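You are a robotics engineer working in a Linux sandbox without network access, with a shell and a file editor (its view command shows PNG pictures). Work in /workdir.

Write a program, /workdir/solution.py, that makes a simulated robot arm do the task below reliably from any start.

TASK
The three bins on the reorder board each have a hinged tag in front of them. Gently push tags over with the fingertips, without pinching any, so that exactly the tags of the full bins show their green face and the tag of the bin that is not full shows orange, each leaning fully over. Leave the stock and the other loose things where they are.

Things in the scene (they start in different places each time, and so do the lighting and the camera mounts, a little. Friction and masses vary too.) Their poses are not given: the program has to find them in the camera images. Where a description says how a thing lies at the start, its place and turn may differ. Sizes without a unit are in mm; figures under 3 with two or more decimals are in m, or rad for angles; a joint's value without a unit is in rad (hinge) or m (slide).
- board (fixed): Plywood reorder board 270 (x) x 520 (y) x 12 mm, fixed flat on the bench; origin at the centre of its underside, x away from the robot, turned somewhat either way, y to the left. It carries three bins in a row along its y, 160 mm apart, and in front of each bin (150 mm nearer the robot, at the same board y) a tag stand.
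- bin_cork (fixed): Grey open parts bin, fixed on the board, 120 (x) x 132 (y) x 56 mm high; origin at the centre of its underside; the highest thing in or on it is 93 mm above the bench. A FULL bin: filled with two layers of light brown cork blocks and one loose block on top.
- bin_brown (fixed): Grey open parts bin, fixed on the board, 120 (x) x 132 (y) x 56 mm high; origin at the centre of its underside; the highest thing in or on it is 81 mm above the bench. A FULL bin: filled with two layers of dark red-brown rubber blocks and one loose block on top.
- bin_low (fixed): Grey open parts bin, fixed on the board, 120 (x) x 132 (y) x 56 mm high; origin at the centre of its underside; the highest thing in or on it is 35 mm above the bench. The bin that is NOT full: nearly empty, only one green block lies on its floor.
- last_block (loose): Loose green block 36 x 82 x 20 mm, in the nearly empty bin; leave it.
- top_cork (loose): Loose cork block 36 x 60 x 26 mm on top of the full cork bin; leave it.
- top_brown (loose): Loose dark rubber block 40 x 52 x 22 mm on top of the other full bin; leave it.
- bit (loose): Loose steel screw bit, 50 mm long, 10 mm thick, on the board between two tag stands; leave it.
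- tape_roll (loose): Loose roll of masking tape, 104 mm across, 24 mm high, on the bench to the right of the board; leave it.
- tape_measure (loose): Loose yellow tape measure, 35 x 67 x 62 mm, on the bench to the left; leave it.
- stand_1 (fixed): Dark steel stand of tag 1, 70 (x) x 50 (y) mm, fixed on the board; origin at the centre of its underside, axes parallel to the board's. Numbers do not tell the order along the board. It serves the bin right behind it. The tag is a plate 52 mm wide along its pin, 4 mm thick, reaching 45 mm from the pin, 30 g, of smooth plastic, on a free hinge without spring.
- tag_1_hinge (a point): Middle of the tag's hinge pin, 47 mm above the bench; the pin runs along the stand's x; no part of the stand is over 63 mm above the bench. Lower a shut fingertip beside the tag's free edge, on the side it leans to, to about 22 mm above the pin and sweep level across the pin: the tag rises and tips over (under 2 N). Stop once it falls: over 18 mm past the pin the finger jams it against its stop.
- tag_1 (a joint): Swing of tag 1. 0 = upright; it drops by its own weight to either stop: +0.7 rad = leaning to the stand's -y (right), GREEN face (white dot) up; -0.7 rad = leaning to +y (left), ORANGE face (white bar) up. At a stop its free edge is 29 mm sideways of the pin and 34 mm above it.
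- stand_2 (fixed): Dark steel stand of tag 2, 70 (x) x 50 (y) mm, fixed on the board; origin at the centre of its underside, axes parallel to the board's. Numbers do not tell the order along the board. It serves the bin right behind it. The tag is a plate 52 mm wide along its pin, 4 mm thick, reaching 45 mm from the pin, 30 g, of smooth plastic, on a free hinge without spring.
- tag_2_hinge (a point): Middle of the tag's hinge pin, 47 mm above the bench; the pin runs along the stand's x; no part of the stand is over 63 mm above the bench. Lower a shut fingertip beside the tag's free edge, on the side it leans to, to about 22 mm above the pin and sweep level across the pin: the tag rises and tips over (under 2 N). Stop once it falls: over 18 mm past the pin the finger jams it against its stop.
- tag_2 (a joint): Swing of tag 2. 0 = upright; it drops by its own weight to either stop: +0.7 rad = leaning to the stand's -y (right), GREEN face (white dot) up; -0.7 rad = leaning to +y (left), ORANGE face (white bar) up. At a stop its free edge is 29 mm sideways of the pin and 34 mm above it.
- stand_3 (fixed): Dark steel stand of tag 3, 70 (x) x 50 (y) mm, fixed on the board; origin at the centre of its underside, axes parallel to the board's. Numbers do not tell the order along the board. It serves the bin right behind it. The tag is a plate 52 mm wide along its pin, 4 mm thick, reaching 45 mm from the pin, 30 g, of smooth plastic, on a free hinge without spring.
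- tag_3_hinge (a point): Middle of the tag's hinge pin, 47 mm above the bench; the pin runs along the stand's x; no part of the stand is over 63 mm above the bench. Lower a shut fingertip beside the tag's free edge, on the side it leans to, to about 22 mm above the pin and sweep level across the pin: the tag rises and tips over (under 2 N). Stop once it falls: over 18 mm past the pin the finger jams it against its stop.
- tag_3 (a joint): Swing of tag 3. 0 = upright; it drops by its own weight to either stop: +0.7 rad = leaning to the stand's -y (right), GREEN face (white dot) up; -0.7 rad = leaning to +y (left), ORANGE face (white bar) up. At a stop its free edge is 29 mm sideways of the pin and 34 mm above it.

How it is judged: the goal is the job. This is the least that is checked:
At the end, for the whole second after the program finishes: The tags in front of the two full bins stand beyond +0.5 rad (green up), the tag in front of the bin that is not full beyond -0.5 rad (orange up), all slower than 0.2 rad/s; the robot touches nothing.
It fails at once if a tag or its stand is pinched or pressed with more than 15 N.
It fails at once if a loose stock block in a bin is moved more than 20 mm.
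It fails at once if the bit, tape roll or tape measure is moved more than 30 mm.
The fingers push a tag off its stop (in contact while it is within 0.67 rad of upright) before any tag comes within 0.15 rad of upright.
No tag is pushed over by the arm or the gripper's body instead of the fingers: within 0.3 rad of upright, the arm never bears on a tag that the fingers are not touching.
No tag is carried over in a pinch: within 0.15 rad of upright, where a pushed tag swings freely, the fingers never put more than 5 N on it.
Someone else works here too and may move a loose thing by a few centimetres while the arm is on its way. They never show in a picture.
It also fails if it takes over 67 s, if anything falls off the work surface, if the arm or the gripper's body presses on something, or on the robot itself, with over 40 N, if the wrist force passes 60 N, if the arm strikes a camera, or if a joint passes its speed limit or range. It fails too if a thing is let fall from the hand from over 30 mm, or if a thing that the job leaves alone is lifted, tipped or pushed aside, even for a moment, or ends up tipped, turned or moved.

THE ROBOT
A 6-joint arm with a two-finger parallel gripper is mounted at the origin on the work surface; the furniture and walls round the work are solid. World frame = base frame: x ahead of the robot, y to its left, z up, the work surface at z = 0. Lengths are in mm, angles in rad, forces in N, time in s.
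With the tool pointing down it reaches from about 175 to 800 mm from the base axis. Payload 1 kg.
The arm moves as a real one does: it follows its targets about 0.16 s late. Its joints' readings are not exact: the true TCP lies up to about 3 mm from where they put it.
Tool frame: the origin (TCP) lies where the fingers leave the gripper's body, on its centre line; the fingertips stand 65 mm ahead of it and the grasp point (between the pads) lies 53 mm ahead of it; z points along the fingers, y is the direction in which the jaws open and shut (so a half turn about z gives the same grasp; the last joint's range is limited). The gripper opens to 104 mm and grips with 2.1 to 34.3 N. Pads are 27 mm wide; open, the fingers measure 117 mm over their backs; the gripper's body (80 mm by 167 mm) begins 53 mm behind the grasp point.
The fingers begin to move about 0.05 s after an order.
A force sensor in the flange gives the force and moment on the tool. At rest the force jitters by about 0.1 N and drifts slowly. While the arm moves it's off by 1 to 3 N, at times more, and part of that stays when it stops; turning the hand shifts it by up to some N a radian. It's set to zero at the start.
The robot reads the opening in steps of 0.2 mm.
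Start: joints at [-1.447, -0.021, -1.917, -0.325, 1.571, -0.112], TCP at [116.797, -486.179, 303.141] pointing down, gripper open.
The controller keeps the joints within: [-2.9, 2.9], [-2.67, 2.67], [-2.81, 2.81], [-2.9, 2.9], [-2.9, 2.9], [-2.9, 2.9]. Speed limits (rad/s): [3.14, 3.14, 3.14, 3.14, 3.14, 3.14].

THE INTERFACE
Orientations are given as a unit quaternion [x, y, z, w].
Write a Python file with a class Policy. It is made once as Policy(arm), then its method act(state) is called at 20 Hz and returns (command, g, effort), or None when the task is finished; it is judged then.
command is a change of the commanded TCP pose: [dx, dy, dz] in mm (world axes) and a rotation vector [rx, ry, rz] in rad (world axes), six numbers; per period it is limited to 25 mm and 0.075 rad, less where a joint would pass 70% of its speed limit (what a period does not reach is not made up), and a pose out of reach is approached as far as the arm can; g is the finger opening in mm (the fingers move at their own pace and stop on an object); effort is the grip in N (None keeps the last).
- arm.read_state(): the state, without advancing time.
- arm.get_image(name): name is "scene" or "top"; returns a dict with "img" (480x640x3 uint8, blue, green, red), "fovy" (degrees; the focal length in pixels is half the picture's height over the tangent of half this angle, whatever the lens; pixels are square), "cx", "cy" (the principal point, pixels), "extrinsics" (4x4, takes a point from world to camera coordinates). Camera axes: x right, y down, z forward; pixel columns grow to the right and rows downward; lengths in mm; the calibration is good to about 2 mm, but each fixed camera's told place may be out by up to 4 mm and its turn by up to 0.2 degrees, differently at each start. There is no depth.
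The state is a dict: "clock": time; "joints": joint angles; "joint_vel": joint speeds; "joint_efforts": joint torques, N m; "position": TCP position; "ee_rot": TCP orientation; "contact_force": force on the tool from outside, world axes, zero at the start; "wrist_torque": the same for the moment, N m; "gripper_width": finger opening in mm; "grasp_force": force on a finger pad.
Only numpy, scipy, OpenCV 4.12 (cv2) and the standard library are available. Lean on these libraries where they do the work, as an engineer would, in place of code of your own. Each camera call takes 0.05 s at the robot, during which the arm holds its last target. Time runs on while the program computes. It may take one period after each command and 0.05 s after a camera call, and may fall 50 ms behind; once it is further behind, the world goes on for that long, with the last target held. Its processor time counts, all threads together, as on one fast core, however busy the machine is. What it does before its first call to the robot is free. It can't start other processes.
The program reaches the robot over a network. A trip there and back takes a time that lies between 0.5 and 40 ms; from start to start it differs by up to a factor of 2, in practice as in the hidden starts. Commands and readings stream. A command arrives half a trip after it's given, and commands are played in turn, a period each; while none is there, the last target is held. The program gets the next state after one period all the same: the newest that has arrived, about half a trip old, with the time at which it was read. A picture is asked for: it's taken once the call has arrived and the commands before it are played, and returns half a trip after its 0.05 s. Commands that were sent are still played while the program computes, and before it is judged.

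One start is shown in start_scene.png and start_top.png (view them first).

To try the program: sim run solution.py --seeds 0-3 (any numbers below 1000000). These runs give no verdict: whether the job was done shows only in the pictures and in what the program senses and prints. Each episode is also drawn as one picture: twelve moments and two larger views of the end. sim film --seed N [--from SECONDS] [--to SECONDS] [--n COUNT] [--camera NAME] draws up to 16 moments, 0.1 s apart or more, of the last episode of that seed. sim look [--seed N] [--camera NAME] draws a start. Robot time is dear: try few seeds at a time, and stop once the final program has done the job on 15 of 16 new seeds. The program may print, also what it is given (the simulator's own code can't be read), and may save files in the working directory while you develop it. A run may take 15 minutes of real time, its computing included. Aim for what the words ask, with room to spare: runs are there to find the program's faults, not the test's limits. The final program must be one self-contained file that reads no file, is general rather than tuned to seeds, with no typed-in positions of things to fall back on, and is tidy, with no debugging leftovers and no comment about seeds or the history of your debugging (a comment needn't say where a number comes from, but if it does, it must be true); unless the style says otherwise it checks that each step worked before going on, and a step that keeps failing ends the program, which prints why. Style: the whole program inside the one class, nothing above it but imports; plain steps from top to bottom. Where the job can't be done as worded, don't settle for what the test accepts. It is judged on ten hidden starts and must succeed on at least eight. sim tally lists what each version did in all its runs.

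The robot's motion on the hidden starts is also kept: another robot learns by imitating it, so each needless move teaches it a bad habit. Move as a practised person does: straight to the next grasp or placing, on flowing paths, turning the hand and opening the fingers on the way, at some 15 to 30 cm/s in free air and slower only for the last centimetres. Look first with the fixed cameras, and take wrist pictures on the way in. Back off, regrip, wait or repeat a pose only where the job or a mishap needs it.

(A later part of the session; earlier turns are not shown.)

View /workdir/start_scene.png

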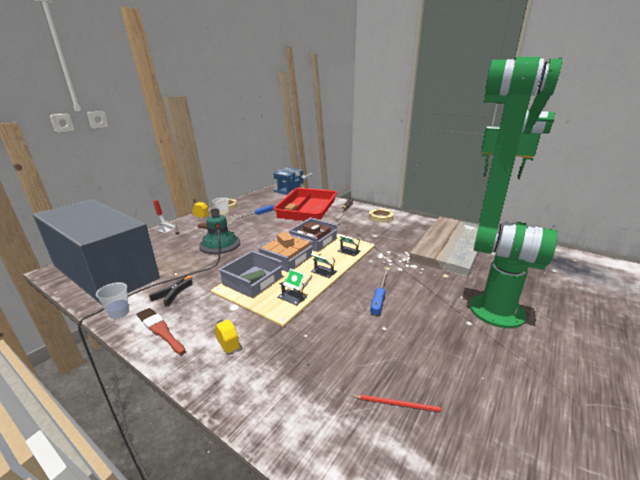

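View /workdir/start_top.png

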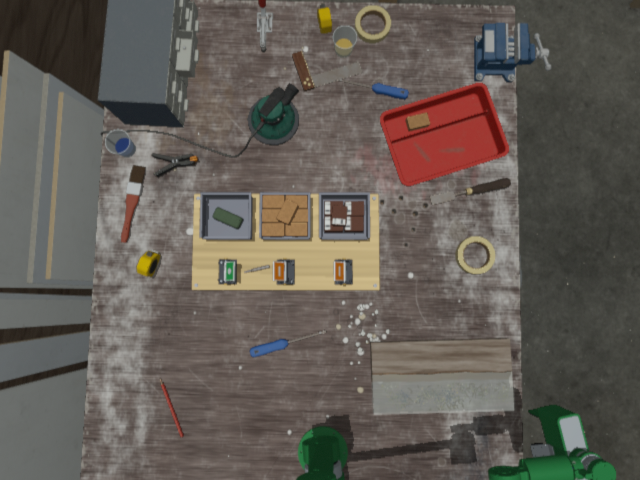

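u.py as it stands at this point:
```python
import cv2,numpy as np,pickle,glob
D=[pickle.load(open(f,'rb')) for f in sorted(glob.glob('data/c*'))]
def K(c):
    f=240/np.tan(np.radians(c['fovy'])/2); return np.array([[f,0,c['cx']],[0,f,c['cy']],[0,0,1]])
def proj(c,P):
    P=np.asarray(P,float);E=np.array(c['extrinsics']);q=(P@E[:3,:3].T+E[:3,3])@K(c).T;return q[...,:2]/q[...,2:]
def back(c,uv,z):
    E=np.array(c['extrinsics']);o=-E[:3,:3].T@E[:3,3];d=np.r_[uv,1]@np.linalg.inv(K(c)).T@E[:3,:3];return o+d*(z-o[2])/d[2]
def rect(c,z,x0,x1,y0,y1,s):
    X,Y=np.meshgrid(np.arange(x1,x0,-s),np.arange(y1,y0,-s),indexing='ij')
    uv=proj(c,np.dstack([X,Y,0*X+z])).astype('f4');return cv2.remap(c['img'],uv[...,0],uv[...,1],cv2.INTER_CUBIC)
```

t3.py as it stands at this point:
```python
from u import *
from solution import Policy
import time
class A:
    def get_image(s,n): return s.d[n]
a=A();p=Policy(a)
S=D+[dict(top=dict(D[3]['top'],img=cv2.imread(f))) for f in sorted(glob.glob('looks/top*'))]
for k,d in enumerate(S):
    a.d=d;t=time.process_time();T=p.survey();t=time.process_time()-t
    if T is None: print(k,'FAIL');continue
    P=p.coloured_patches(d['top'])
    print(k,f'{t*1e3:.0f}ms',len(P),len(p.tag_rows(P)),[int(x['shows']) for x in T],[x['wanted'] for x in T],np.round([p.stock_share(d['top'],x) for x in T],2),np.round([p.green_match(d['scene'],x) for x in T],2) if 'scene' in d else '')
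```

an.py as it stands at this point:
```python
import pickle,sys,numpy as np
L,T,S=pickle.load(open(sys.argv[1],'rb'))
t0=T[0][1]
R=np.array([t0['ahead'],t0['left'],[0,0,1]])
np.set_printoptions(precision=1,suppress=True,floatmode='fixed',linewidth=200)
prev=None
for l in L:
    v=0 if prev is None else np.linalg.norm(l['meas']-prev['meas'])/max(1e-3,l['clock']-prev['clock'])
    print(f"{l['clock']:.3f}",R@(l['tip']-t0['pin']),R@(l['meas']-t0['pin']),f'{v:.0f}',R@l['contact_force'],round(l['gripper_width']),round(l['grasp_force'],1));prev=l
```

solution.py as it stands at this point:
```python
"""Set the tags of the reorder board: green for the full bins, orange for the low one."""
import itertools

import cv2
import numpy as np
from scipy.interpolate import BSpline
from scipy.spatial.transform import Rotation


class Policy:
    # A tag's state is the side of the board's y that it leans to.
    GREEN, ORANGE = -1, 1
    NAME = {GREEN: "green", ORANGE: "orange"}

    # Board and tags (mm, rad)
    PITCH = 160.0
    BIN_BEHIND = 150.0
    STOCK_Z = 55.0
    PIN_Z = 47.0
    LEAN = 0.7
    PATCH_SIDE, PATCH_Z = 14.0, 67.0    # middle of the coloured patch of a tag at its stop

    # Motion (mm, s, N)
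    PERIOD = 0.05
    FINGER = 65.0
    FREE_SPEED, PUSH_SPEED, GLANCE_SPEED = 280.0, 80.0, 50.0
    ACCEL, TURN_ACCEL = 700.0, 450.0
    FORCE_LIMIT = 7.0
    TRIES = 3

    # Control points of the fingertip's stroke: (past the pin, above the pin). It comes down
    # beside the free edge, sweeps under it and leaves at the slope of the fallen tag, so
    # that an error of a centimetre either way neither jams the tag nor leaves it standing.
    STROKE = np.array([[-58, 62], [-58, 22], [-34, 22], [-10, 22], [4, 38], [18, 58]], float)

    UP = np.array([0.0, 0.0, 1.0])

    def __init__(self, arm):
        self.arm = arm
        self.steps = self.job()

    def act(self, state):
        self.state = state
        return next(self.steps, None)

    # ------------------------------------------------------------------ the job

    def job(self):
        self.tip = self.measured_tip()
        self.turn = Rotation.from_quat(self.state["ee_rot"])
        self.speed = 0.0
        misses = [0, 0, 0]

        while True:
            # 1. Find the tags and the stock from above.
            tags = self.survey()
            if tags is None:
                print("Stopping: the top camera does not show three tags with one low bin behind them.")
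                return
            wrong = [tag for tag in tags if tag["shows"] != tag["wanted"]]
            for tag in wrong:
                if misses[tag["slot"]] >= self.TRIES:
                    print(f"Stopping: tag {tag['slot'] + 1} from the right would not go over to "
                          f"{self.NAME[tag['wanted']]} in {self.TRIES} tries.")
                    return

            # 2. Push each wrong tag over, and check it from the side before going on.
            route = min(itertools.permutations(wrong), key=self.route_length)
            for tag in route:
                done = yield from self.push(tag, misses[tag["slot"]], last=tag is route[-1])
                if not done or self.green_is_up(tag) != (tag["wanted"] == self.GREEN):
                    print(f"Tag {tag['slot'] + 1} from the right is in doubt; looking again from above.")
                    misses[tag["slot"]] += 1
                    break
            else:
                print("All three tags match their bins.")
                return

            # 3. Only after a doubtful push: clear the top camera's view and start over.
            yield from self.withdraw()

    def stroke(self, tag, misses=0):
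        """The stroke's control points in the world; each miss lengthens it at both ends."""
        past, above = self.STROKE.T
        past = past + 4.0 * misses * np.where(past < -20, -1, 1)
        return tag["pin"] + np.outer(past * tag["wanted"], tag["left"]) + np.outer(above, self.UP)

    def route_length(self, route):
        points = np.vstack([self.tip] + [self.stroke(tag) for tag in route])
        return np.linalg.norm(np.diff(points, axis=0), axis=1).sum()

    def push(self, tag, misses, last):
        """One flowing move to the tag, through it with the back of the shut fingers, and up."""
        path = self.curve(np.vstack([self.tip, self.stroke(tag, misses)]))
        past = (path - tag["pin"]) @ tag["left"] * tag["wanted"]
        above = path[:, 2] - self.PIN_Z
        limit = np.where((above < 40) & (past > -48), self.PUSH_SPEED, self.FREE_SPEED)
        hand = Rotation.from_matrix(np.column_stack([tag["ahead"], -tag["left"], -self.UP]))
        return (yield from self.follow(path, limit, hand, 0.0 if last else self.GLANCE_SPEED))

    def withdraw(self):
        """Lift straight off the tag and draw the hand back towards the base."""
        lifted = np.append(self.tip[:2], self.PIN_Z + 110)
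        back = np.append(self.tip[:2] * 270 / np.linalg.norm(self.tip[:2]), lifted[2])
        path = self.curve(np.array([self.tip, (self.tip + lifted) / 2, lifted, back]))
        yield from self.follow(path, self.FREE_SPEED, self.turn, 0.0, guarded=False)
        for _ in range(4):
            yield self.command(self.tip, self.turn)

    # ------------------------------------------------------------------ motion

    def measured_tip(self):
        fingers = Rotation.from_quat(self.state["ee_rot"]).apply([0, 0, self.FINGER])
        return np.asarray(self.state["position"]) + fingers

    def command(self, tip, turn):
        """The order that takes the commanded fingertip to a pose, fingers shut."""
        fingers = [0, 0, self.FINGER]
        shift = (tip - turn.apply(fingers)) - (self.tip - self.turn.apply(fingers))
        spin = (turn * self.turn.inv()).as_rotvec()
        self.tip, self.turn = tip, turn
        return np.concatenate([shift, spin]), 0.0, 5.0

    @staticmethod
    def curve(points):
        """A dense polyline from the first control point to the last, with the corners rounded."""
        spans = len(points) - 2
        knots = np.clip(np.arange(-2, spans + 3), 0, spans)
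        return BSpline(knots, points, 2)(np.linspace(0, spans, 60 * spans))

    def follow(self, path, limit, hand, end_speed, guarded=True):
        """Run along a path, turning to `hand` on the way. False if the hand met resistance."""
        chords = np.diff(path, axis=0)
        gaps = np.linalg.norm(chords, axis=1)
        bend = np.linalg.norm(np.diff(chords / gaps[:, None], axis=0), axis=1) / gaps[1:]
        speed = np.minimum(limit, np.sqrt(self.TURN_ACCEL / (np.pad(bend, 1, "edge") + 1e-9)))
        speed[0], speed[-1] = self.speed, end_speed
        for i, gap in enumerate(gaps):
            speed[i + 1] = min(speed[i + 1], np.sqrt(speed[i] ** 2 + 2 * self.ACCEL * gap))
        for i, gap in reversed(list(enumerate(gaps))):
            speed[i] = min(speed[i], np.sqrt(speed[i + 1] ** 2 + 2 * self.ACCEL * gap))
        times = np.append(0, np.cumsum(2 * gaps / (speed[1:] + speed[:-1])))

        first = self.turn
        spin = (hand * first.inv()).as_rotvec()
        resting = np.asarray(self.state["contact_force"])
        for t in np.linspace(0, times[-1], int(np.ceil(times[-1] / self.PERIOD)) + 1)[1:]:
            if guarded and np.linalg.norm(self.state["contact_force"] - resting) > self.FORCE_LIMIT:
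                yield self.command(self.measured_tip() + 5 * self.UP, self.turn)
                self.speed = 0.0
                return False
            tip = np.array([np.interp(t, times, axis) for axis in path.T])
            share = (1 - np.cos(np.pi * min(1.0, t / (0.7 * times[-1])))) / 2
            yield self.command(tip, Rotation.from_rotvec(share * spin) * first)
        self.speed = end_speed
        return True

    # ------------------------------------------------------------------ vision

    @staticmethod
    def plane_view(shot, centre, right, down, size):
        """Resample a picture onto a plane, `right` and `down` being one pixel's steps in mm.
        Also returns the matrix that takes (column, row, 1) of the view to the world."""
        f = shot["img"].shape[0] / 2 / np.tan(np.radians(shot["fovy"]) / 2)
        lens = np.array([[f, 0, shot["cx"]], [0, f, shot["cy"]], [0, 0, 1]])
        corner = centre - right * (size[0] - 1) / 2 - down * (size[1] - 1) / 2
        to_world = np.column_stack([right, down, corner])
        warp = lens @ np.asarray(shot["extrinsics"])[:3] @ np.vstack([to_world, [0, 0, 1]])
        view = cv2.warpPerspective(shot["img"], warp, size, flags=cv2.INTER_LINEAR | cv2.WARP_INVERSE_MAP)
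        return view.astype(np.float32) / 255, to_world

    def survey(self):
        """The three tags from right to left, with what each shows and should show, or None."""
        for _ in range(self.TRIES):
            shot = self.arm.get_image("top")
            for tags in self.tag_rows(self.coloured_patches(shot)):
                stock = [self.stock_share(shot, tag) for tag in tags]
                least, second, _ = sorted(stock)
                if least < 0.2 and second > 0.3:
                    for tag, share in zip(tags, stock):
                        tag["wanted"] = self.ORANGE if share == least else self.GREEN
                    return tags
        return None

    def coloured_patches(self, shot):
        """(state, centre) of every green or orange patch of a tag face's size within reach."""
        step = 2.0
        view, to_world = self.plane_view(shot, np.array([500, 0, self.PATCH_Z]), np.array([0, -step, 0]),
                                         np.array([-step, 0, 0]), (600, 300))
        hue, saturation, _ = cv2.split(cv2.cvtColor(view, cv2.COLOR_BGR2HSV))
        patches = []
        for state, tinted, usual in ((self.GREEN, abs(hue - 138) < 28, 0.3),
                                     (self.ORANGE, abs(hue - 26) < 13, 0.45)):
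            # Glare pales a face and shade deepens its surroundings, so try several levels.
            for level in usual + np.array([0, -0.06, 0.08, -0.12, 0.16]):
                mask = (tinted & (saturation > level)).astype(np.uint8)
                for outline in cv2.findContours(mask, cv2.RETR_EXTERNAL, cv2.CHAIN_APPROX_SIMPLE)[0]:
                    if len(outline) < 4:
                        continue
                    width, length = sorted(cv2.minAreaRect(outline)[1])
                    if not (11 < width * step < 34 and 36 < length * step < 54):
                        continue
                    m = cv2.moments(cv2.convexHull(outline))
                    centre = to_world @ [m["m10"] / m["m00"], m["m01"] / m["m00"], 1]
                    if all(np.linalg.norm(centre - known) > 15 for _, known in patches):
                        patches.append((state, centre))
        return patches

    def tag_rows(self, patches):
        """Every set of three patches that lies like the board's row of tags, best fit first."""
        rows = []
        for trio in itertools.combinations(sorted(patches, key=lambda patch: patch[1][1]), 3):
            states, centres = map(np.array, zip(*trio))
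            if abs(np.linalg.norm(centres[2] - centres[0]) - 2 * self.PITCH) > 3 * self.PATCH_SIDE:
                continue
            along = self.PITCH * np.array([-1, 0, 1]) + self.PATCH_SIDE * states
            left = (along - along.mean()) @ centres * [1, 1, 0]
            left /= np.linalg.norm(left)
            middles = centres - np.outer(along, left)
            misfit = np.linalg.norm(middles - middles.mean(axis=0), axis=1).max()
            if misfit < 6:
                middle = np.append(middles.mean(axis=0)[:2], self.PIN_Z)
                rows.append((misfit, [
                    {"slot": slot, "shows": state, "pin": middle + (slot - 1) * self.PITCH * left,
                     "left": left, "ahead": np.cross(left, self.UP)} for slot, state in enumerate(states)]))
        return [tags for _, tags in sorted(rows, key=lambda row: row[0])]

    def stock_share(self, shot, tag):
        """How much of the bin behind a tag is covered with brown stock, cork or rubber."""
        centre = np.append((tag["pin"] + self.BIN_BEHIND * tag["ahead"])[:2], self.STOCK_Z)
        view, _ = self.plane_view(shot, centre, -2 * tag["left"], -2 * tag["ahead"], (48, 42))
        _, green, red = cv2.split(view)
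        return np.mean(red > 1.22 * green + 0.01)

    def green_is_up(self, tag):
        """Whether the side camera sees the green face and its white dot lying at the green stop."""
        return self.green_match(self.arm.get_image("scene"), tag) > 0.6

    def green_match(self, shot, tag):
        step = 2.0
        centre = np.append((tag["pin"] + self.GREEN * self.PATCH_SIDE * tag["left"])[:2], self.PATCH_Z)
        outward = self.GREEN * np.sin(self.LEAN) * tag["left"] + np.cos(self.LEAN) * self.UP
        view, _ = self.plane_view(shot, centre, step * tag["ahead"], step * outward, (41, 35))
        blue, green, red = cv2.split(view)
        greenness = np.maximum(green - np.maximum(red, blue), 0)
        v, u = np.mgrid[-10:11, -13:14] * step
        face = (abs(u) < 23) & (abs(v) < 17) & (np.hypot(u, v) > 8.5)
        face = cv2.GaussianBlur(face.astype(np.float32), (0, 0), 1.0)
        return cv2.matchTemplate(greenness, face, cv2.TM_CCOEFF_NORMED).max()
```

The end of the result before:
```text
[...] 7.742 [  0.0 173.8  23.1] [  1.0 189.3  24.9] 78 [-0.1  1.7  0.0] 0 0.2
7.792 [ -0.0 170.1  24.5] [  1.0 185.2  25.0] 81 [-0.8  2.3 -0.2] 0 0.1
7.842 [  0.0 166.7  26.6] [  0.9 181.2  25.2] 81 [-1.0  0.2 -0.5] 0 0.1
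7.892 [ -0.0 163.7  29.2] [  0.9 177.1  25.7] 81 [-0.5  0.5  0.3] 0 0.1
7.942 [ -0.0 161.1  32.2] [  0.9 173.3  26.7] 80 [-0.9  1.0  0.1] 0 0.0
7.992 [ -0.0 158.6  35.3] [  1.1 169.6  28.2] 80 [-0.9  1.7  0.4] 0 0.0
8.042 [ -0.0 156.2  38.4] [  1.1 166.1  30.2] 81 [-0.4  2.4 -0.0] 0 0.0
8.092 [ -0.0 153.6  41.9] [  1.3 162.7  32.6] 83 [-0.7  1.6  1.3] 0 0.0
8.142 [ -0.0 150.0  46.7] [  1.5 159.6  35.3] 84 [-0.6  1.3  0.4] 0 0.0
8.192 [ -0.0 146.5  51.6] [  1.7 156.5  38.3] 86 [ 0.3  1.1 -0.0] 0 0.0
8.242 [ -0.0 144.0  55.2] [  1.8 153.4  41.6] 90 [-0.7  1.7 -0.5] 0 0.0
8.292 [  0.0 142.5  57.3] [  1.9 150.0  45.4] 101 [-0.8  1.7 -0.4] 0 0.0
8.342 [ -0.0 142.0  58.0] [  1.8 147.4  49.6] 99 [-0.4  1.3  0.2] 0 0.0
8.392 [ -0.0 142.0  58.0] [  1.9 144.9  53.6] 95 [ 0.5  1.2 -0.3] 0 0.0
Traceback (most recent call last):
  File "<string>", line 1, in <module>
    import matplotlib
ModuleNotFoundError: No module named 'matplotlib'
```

```bash
cd /workdir; sim film --seed 2 --from 7.6 --to 9.1 --n 16 --camera scene; python3 -c "
import pickle,glob,cv2,numpy as np
from u import proj
o=[]
for f in sorted(glob.glob('logs/*')):
  for t,s,tag in pickle.load(open(f,'rb'))[2]:
    u,v=proj(s,tag['pin']).astype(int);o.append(cv2.resize(s['img'][v-45:v+20,u-32:u+33],None,fx=6,fy=6,interpolation=cv2.INTER_CUBIC))
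cv2.imwrite('z.png',np.hstack(o))"
```

View /workdir/z.png

```text
picture: /workdir/pics/part_0_2.png
```

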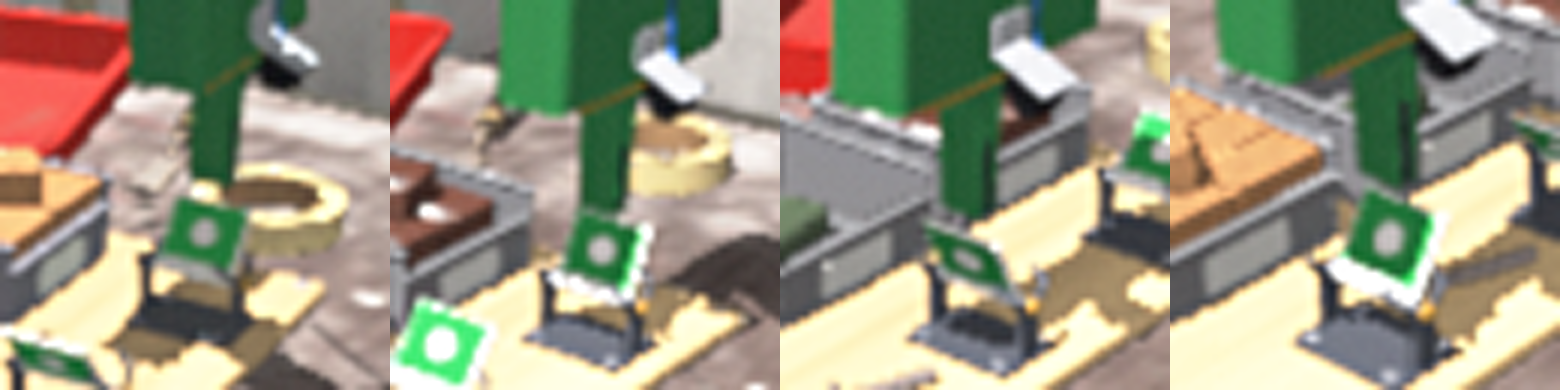

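View /workdir/pics/part_0_2.png

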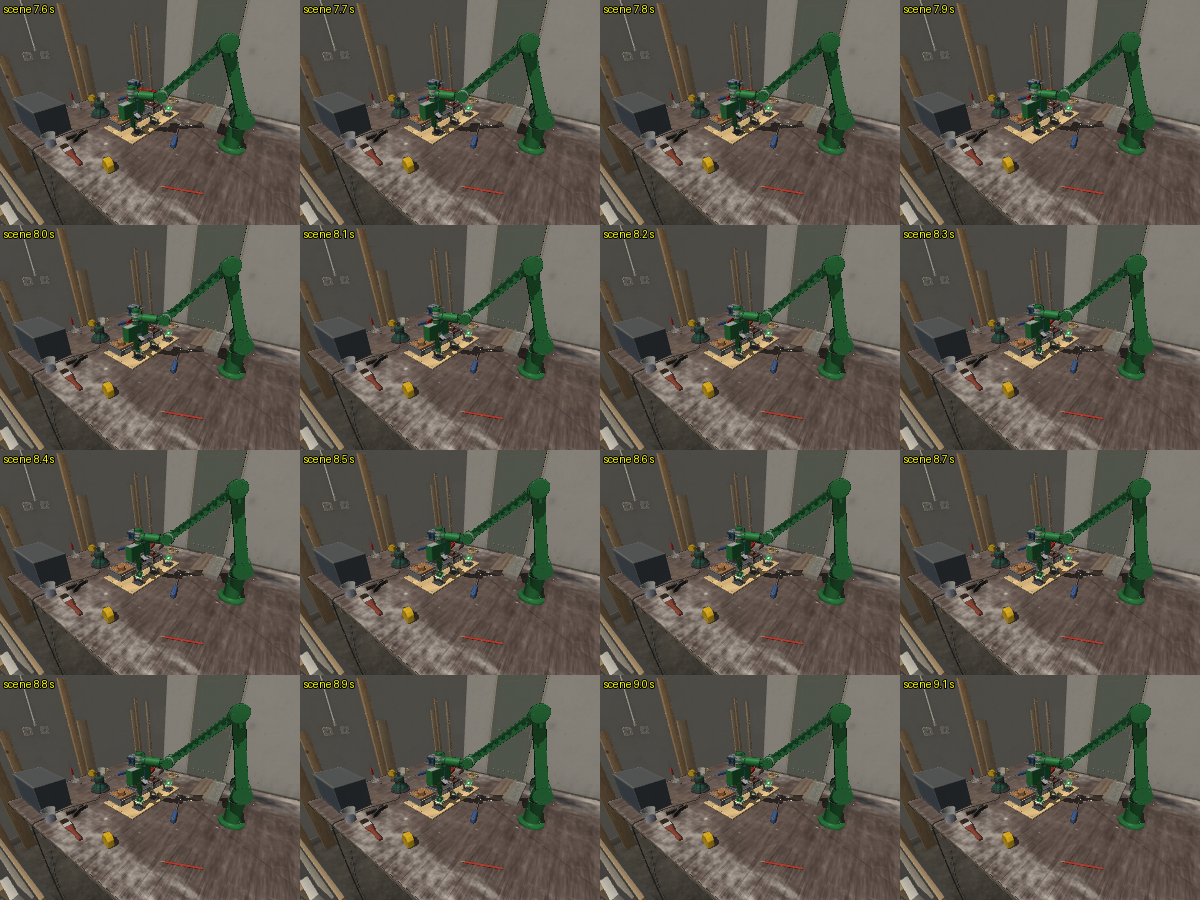

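```bash
cd /workdir; python3 - <<'E'
s=open('solution.py').read()
s=s.replace("[[-58, 62], [-58, 22], [-34, 22], [-10, 22], [4, 38], [18, 58]]","[[-56, 60], [-56, 21], [-32, 21], [-6, 21], [8, 37], [22, 56]]")
s=s.replace("""        resting = np.asarray(self.state["contact_force"])
""","")
s=s.replace("""            if guarded and np.linalg.norm(self.state["contact_force"] - resting) > self.FORCE_LIMIT:
                yield self.command(self.measured_tip() + 5 * self.UP, self.turn)
""","""            if guarded and self.meets_resistance():
                back = self.measured_tip() - self.tip
                yield self.command(self.tip + back / max(1.0, np.linalg.norm(back) / 20), self.turn)
""")
s=s.replace("""    def command(self, tip, turn):""","""    def meets_resistance(self):
        \"\"\"Whether the force on the hand has jumped away from the sensor's drifting zero.\"\"\"
        force = np.asarray(self.state["contact_force"]) - self.force_zero
        self.force_zero += 0.1 * force
        return max(np.linalg.norm(force), self.state["grasp_force"]) > self.FORCE_LIMIT

    def command(self, tip, turn):""")
s=s.replace("""        self.speed = 0.0
        misses""","""        self.speed = 0.0
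        self.force_zero = np.zeros(3)
        misses""")
s=s.replace("""        return (yield from self.follow(path, limit, hand, 0.0 if last else self.GLANCE_SPEED))
""","""        done = yield from self.follow(path, limit, hand, 0.0 if last else self.GLANCE_SPEED)
        if done and last:
            yield from self.settle()
        return done
""")
s=s.replace("""        lifted = np.append(self.tip[:2], self.PIN_Z + 110)
""","""        lifted = self.tip + max(20.0, self.PIN_Z + 110 - self.tip[2]) * self.UP
""")
s=s.replace("""        for _ in range(4):
            yield self.command(self.tip, self.turn)
""","""        yield from self.settle()

    def settle(self):
        \"\"\"Give the arm, and a tag that is still falling, time to come to rest.\"\"\"
        for _ in range(round(self.SETTLE_TIME / self.PERIOD)):
            yield self.command(self.tip, self.turn)
""")
s=s.replace("    FORCE_LIMIT = 7.0\n","    SETTLE_TIME = 0.4\n    FORCE_LIMIT = 7.0\n")
open('solution.py','w').write(s)
E
cat > burst.txt <<'E'
    def push(s,tag,m,last):
        s.cur=tag
        return (yield from super().push(tag,m,last))
    def settle(s):
        for _ in range(9):
            sh=s.arm.get_image('scene'); s.shots.append((s.arm.read_state()['clock'],sh,s.cur))
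        yield s.command(s.tip,s.turn)
E
rm logs/*; cat solution.py wrap.txt burst.txt > dev.py; sim run dev.py --seeds 4-5
python3 -c "
import pickle,glob,cv2,numpy as np
from u import proj
R=[]
for f in sorted(glob.glob('logs/*')):
  o=[];L,T,S=pickle.load(open(f,'rb'));print(L[-2]['clock'],[round(s[0],2) for s in S])
  for t,s,tag in S[-10:-1]:
    u,v=proj(s,tag['pin']).astype(int);o.append(cv2.resize(s['img'][v-32:v+14,u-18:u+18],None,fx=6,fy=6,interpolation=cv2.INTER_CUBIC))
  R.append(np.hstack(o))
cv2.imwrite('z.png',np.vstack(R))"
```

View /workdir/z.png

```text
seed 4: ran (7.14 s)
  peaks (forces smoothed over 0.04 s; joint_speed as a share of its limit): {'wrist_N': 0.92, 'joint_speed': 0.3}
  printed:
    [(-1, -1, [427.0, -17.0, 47.0]), (1, 1, [457.0, 140.0, 47.0]), (1, -1, [487.0, 297.0, 47.0])]
    match 2 -1 0.87
    All three tags match their bins.
    /workdir/logs/1_1894.pkl
seed 5: ran (5.8 s)
  peaks (forces smoothed over 0.04 s; joint_speed as a share of its limit): {'wrist_N': 0.76, 'joint_speed': 0.21}
  printed:
    [(1, -1, [471.0, -129.0, 47.0]), (-1, -1, [486.0, 31.0, 47.0]), (1, 1, [502.0, 190.0, 47.0])]
    match 0 -1 0.93
    All three tags match their bins.
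    /workdir/logs/0_1895.pkl
seed 4 drawn, picture: /workdir/pics/film_10_4.png
seed 5 drawn, picture: /workdir/pics/film_10_5.png
2 run
3.8583 [3.92, 3.98, 4.04, 4.1, 4.16, 4.22, 4.28, 4.33, 4.39, 4.44]
5.1583 [5.22, 5.28, 5.35, 5.41, 5.47, 5.53, 5.6, 5.66, 5.72, 5.78]
```

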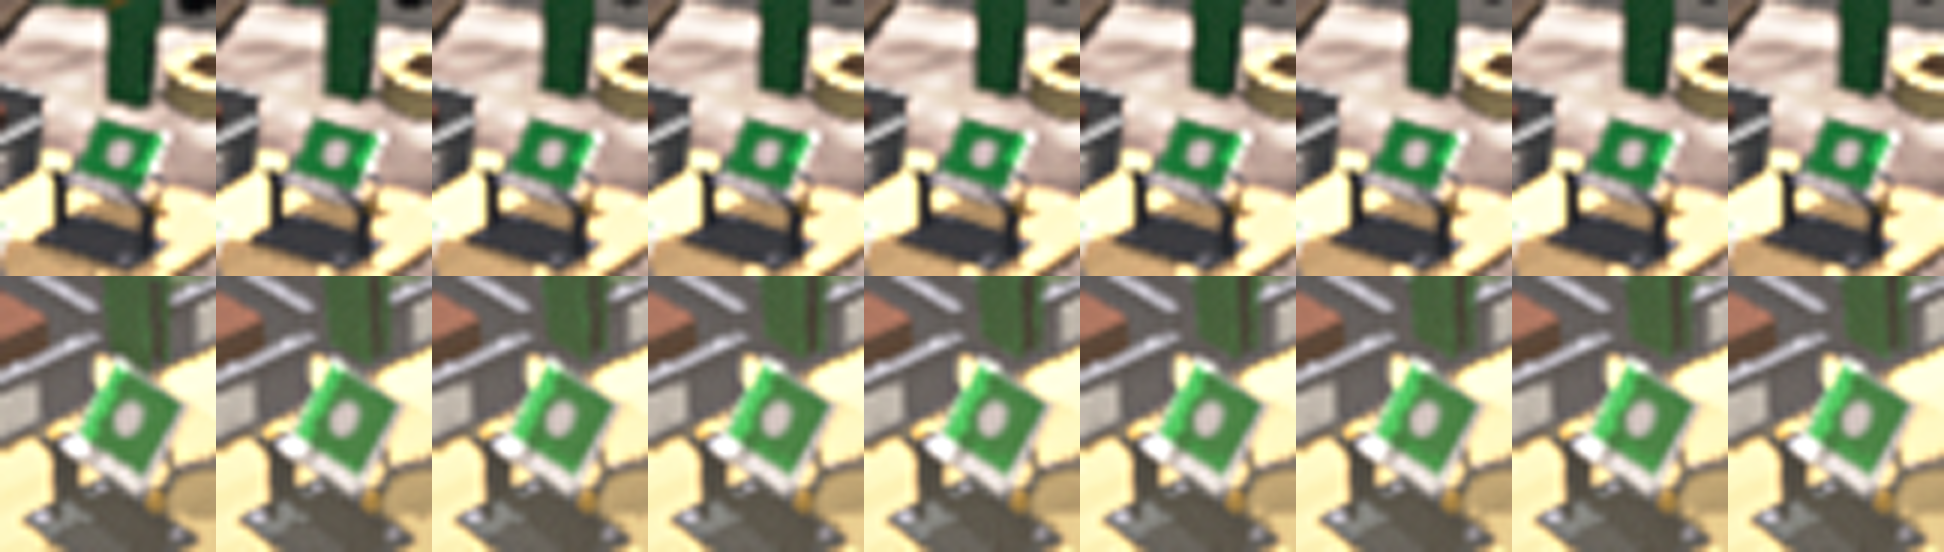

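```bash
cd /workdir; mkdir -p old; mv logs/* old/; python3 - <<'E'
s=open('solution.py').read()
s=s.replace("SETTLE_TIME = 0.4","SETTLE_TIME = 0.3")
s=s.replace("greenness = np.maximum(green - np.maximum(red, blue), 0)","greenness = np.clip((green - np.maximum(red, blue)) / (green + 0.05), 0, 0.4)")
open('solution.py','w').write(s)
E
python3 t3.py | head -6; python3 -c "
import pickle,glob
from solution import Policy
for f in glob.glob('old/*'):
  t,s,tag=pickle.load(open(f,'rb'))[2][0];print(Policy(None).green_match(s,tag))"
cat > inj.txt <<'E'
    n=0
    def push(s,tag,m,last):
        s.n+=1; s.cur=tag
        if s.n==1: tag=dict(tag,pin=tag['pin']+[0,0,25])
        return (yield from super().push(tag,m,last))
    def meets_resistance(s):
        r=super().meets_resistance()
        return r or (s.n==3 and s.measured_tip()[2]<78)
E
cat solution.py wrap.txt inj.txt > dev.py; sim run dev.py --seeds 0
```

```text
0 48ms 9 1 [1, 1, -1] [-1, 1, -1] [1.  0.  0.7] [0.38 0.37 0.95]
1 31ms 4 1 [-1, 1, 1] [-1, 1, -1] [0.68 0.   1.  ] [0.95 0.37 0.36]
2 35ms 5 1 [1, -1, 1] [-1, 1, -1] [0.66 0.   1.  ] [0.35 0.92 0.25]
3 32ms 4 1 [1, -1, 1] [-1, -1, 1] [0.69 1.   0.  ] [0.36 0.96 0.34]
4 31ms 8 1 [-1, 1, 1] [-1, 1, -1] [1.   0.   0.68] [0.96 0.23 0.15]
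5 31ms 7 1 [1, -1, 1] [-1, -1, 1] [0.7 1.  0. ] [0.26 0.93 0.22]
0.9406324
0.9579063
seed 0: ran (10.22 s)
  peaks (forces smoothed over 0.04 s; joint_speed as a share of its limit): {'wrist_N': 0.84, 'joint_speed': 0.38}
  printed:
    [(1, -1, [474.0, -91.0, 47.0]), (-1, -1, [480.0, 69.0, 47.0]), (1, 1, [487.0, 229.0, 47.0])]
    match 0 -1 0.35
    Tag 1 from the right is in doubt; looking again from above.
    [(1, -1, [474.0, -91.0, 47.0]), (-1, -1, [480.0, 69.0, 47.0]), (1, 1, [487.0, 229.0, 47.0])]
    match 0 -1 0.95
    All three tags match their bins.
    /workdir/logs/0_1972.pkl
seed 0 drawn, picture: /workdir/pics/film_11_0.png
1 run
```

```bash
cd /workdir; mv logs/* old/; cat > inj.txt <<'E'
    n=0
    def push(s,tag,m,last):
        s.n+=1
        return (yield from super().push(tag,m,last))
    def meets_resistance(s):
        r=super().meets_resistance()
        return r or (s.n==1 and s.measured_tip()[2]<82)
E
cat solution.py wrap.txt inj.txt > dev.py; sim run dev.py --seeds 1; python3 an.py logs/* | sed -n '62,100p'
```

```text
seed 1: ran (10.35 s)
  peaks (forces smoothed over 0.04 s; joint_speed as a share of its limit): {'wrist_N': 1.3, 'joint_speed': 0.38}
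  printed:
    [(-1, -1, [468.0, -97.0, 47.0]), (1, 1, [449.0, 62.0, 47.0]), (1, -1, [429.0, 221.0, 47.0])]
    Tag 3 from the right is in doubt; looking again from above.
    [(-1, -1, [468.0, -97.0, 47.0]), (1, 1, [449.0, 62.0, 47.0]), (1, -1, [429.0, 221.0, 47.0])]
    match 2 -1 0.96
    All three tags match their bins.
    /workdir/logs/0_2008.pkl
seed 1 drawn, picture: /workdir/pics/film_12_1.png
1 run
3.108 [-13.0 192.4  51.1] [-40.5 143.1  66.9] 278 [ 2.3  3.2 -0.3] 0 0.0
3.158 [ -8.7 200.2  48.7] [-34.1 154.9  64.1] 276 [2.7 3.1 0.2] 0 0.0
3.208 [ -5.3 206.4  46.4] [-28.0 166.7  61.2] 270 [ 3.2  3.8 -1.8] 0 0.0
3.258 [ -2.7 211.1  44.4] [-22.4 177.3  58.4] 247 [ 2.6  5.0 -0.5] 0 0.0
3.308 [ -1.0 214.2  42.7] [-17.4 186.7  55.7] 220 [ 1.3  5.8 -0.2] 0 0.0
3.358 [ -0.1 215.7  41.2] [-13.2 194.8  53.1] 190 [ 0.4  5.2 -0.0] 0 0.0
3.408 [  0.0 216.0  39.5] [ -9.7 201.5  50.8] 158 [2.6 4.5 0.7] 0 0.0
3.458 [  0.0 215.8  36.1] [ -7.0 206.7  48.7] 124 [1.6 4.7 1.0] 0 0.0
3.508 [  0.0 215.1  31.1] [ -4.9 210.3  46.8] 91 [ 1.3  5.5 -0.0] 0 0.0
3.558 [  0.0 213.5  26.8] [ -3.2 212.4  45.0] 66 [ 1.7  5.0 -0.2] 0 0.0
3.608 [  0.0 211.4  23.9] [ -1.9 213.5  42.5] 59 [ 2.0  5.1 -0.3] 0 0.0
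3.658 [  0.0 208.8  22.0] [ -1.0 213.7  39.3] 68 [ 1.2  4.7 -0.6] 0 0.0
3.708 [  0.0 205.5  21.1] [  0.0 213.7  36.3] 63 [ 1.9  5.3 -0.2] 0 0.0
3.758 [  0.4 212.5  33.0] [  0.4 212.5  33.0] 70 [ 2.1  5.7 -0.8] 0 0.0
3.808 [  0.4 212.5  34.1] [  0.4 210.4  30.0] 73 [ 1.5  5.3 -0.2] 0 0.0
3.858 [  0.4 212.5  36.5] [  0.4 208.0  28.6] 56 [ 0.8  4.9 -0.6] 0 0.0
3.908 [  0.4 212.5  40.9] [  1.0 205.7  29.6] 52 [1.7 2.4 0.1] 0 0.0
3.958 [  0.4 212.5  47.0] [  0.5 207.3  31.8] 55 [ 1.1  4.9 -0.9] 0 0.0
4.008 [  0.4 212.5  54.9] [  0.5 208.3  34.8] 64 [ 1.1  5.4 -1.1] 0 0.0
4.058 [  0.4 212.5  64.4] [  0.4 209.2  38.6] 78 [ 2.2  5.2 -0.6] 0 0.0
4.108 [  0.4 212.5  73.4] [  0.4 209.6  43.5] 98 [ 2.6  5.1 -0.9] 0 0.0
4.158 [  0.4 212.5  80.7] [  0.4 210.2  49.6] 123 [2.0 4.9 0.0] 0 0.0
4.208 [  0.4 212.5  86.1] [  0.4 210.7  57.0] 147 [ 2.1  4.1 -0.8] 0 0.0
4.258 [  0.4 212.5  89.9] [  0.6 211.2  65.0] 161 [1.8 3.7 0.4] 0 0.0
4.308 [  0.2 212.4  92.1] [  0.8 211.4  72.9] 157 [ 2.9  4.5 -0.5] 0 0.0
4.358 [ -1.3 211.7  94.1] [  0.9 211.7  79.8] 139 [2.4 4.8 0.8] 0 0.0
4.408 [ -4.5 210.1  96.2] [  1.0 211.6  85.4] 113 [1.5 5.0 1.3] 0 0.0
4.458 [ -9.5 207.7  98.2] [  0.7 211.3  89.7] 86 [1.8 4.5 0.5] 0 0.0
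4.508 [-16.2 204.4 100.1] [ -0.4 210.9  93.0] 69 [ 2.0  4.8 -0.0] 0 0.0
4.558 [-24.6 200.4 101.7] [ -1.8 210.3  96.5] 76 [2.7 5.1 0.5] 0 0.0
4.608 [-34.5 195.6 103.3] [ -4.7 209.0  99.6] 89 [2.6 4.7 1.2] 0 0.0
4.658 [-46.1 190.0 104.6] [ -9.4 206.6 101.9] 115 [ 2.8  4.6 -0.2] 0 0.0
4.708 [-58.6 184.0 105.8] [-15.6 203.3 103.9] 146 [ 3.2  3.8 -0.7] 0 0.0
4.758 [-71.2 177.9 106.7] [-23.3 199.2 105.8] 179 [2.5 4.3 0.7] 0 0.0
4.808 [-83.8 171.8 107.4] [-32.4 194.1 107.6] 212 [2.3 5.2 0.9] 0 0.0
4.858 [-96.4 165.7 108.0] [-42.7 188.2 109.2] 239 [3.0 5.2 0.3] 0 0.0
4.908 [-109.0  159.7  108.5] [-54.1 182.5 110.6] 257 [ 1.6  4.5 -0.4] 0 0.0
4.958 [-121.6  153.6  108.9] [-66.2 177.2 111.7] 266 [ 0.5  3.9 -0.0] 0 0.0
5.008 [-134.2  147.5  109.2] [-78.5 171.2 112.7] 274 [1.5 4.8 0.9] 0 0.0
```

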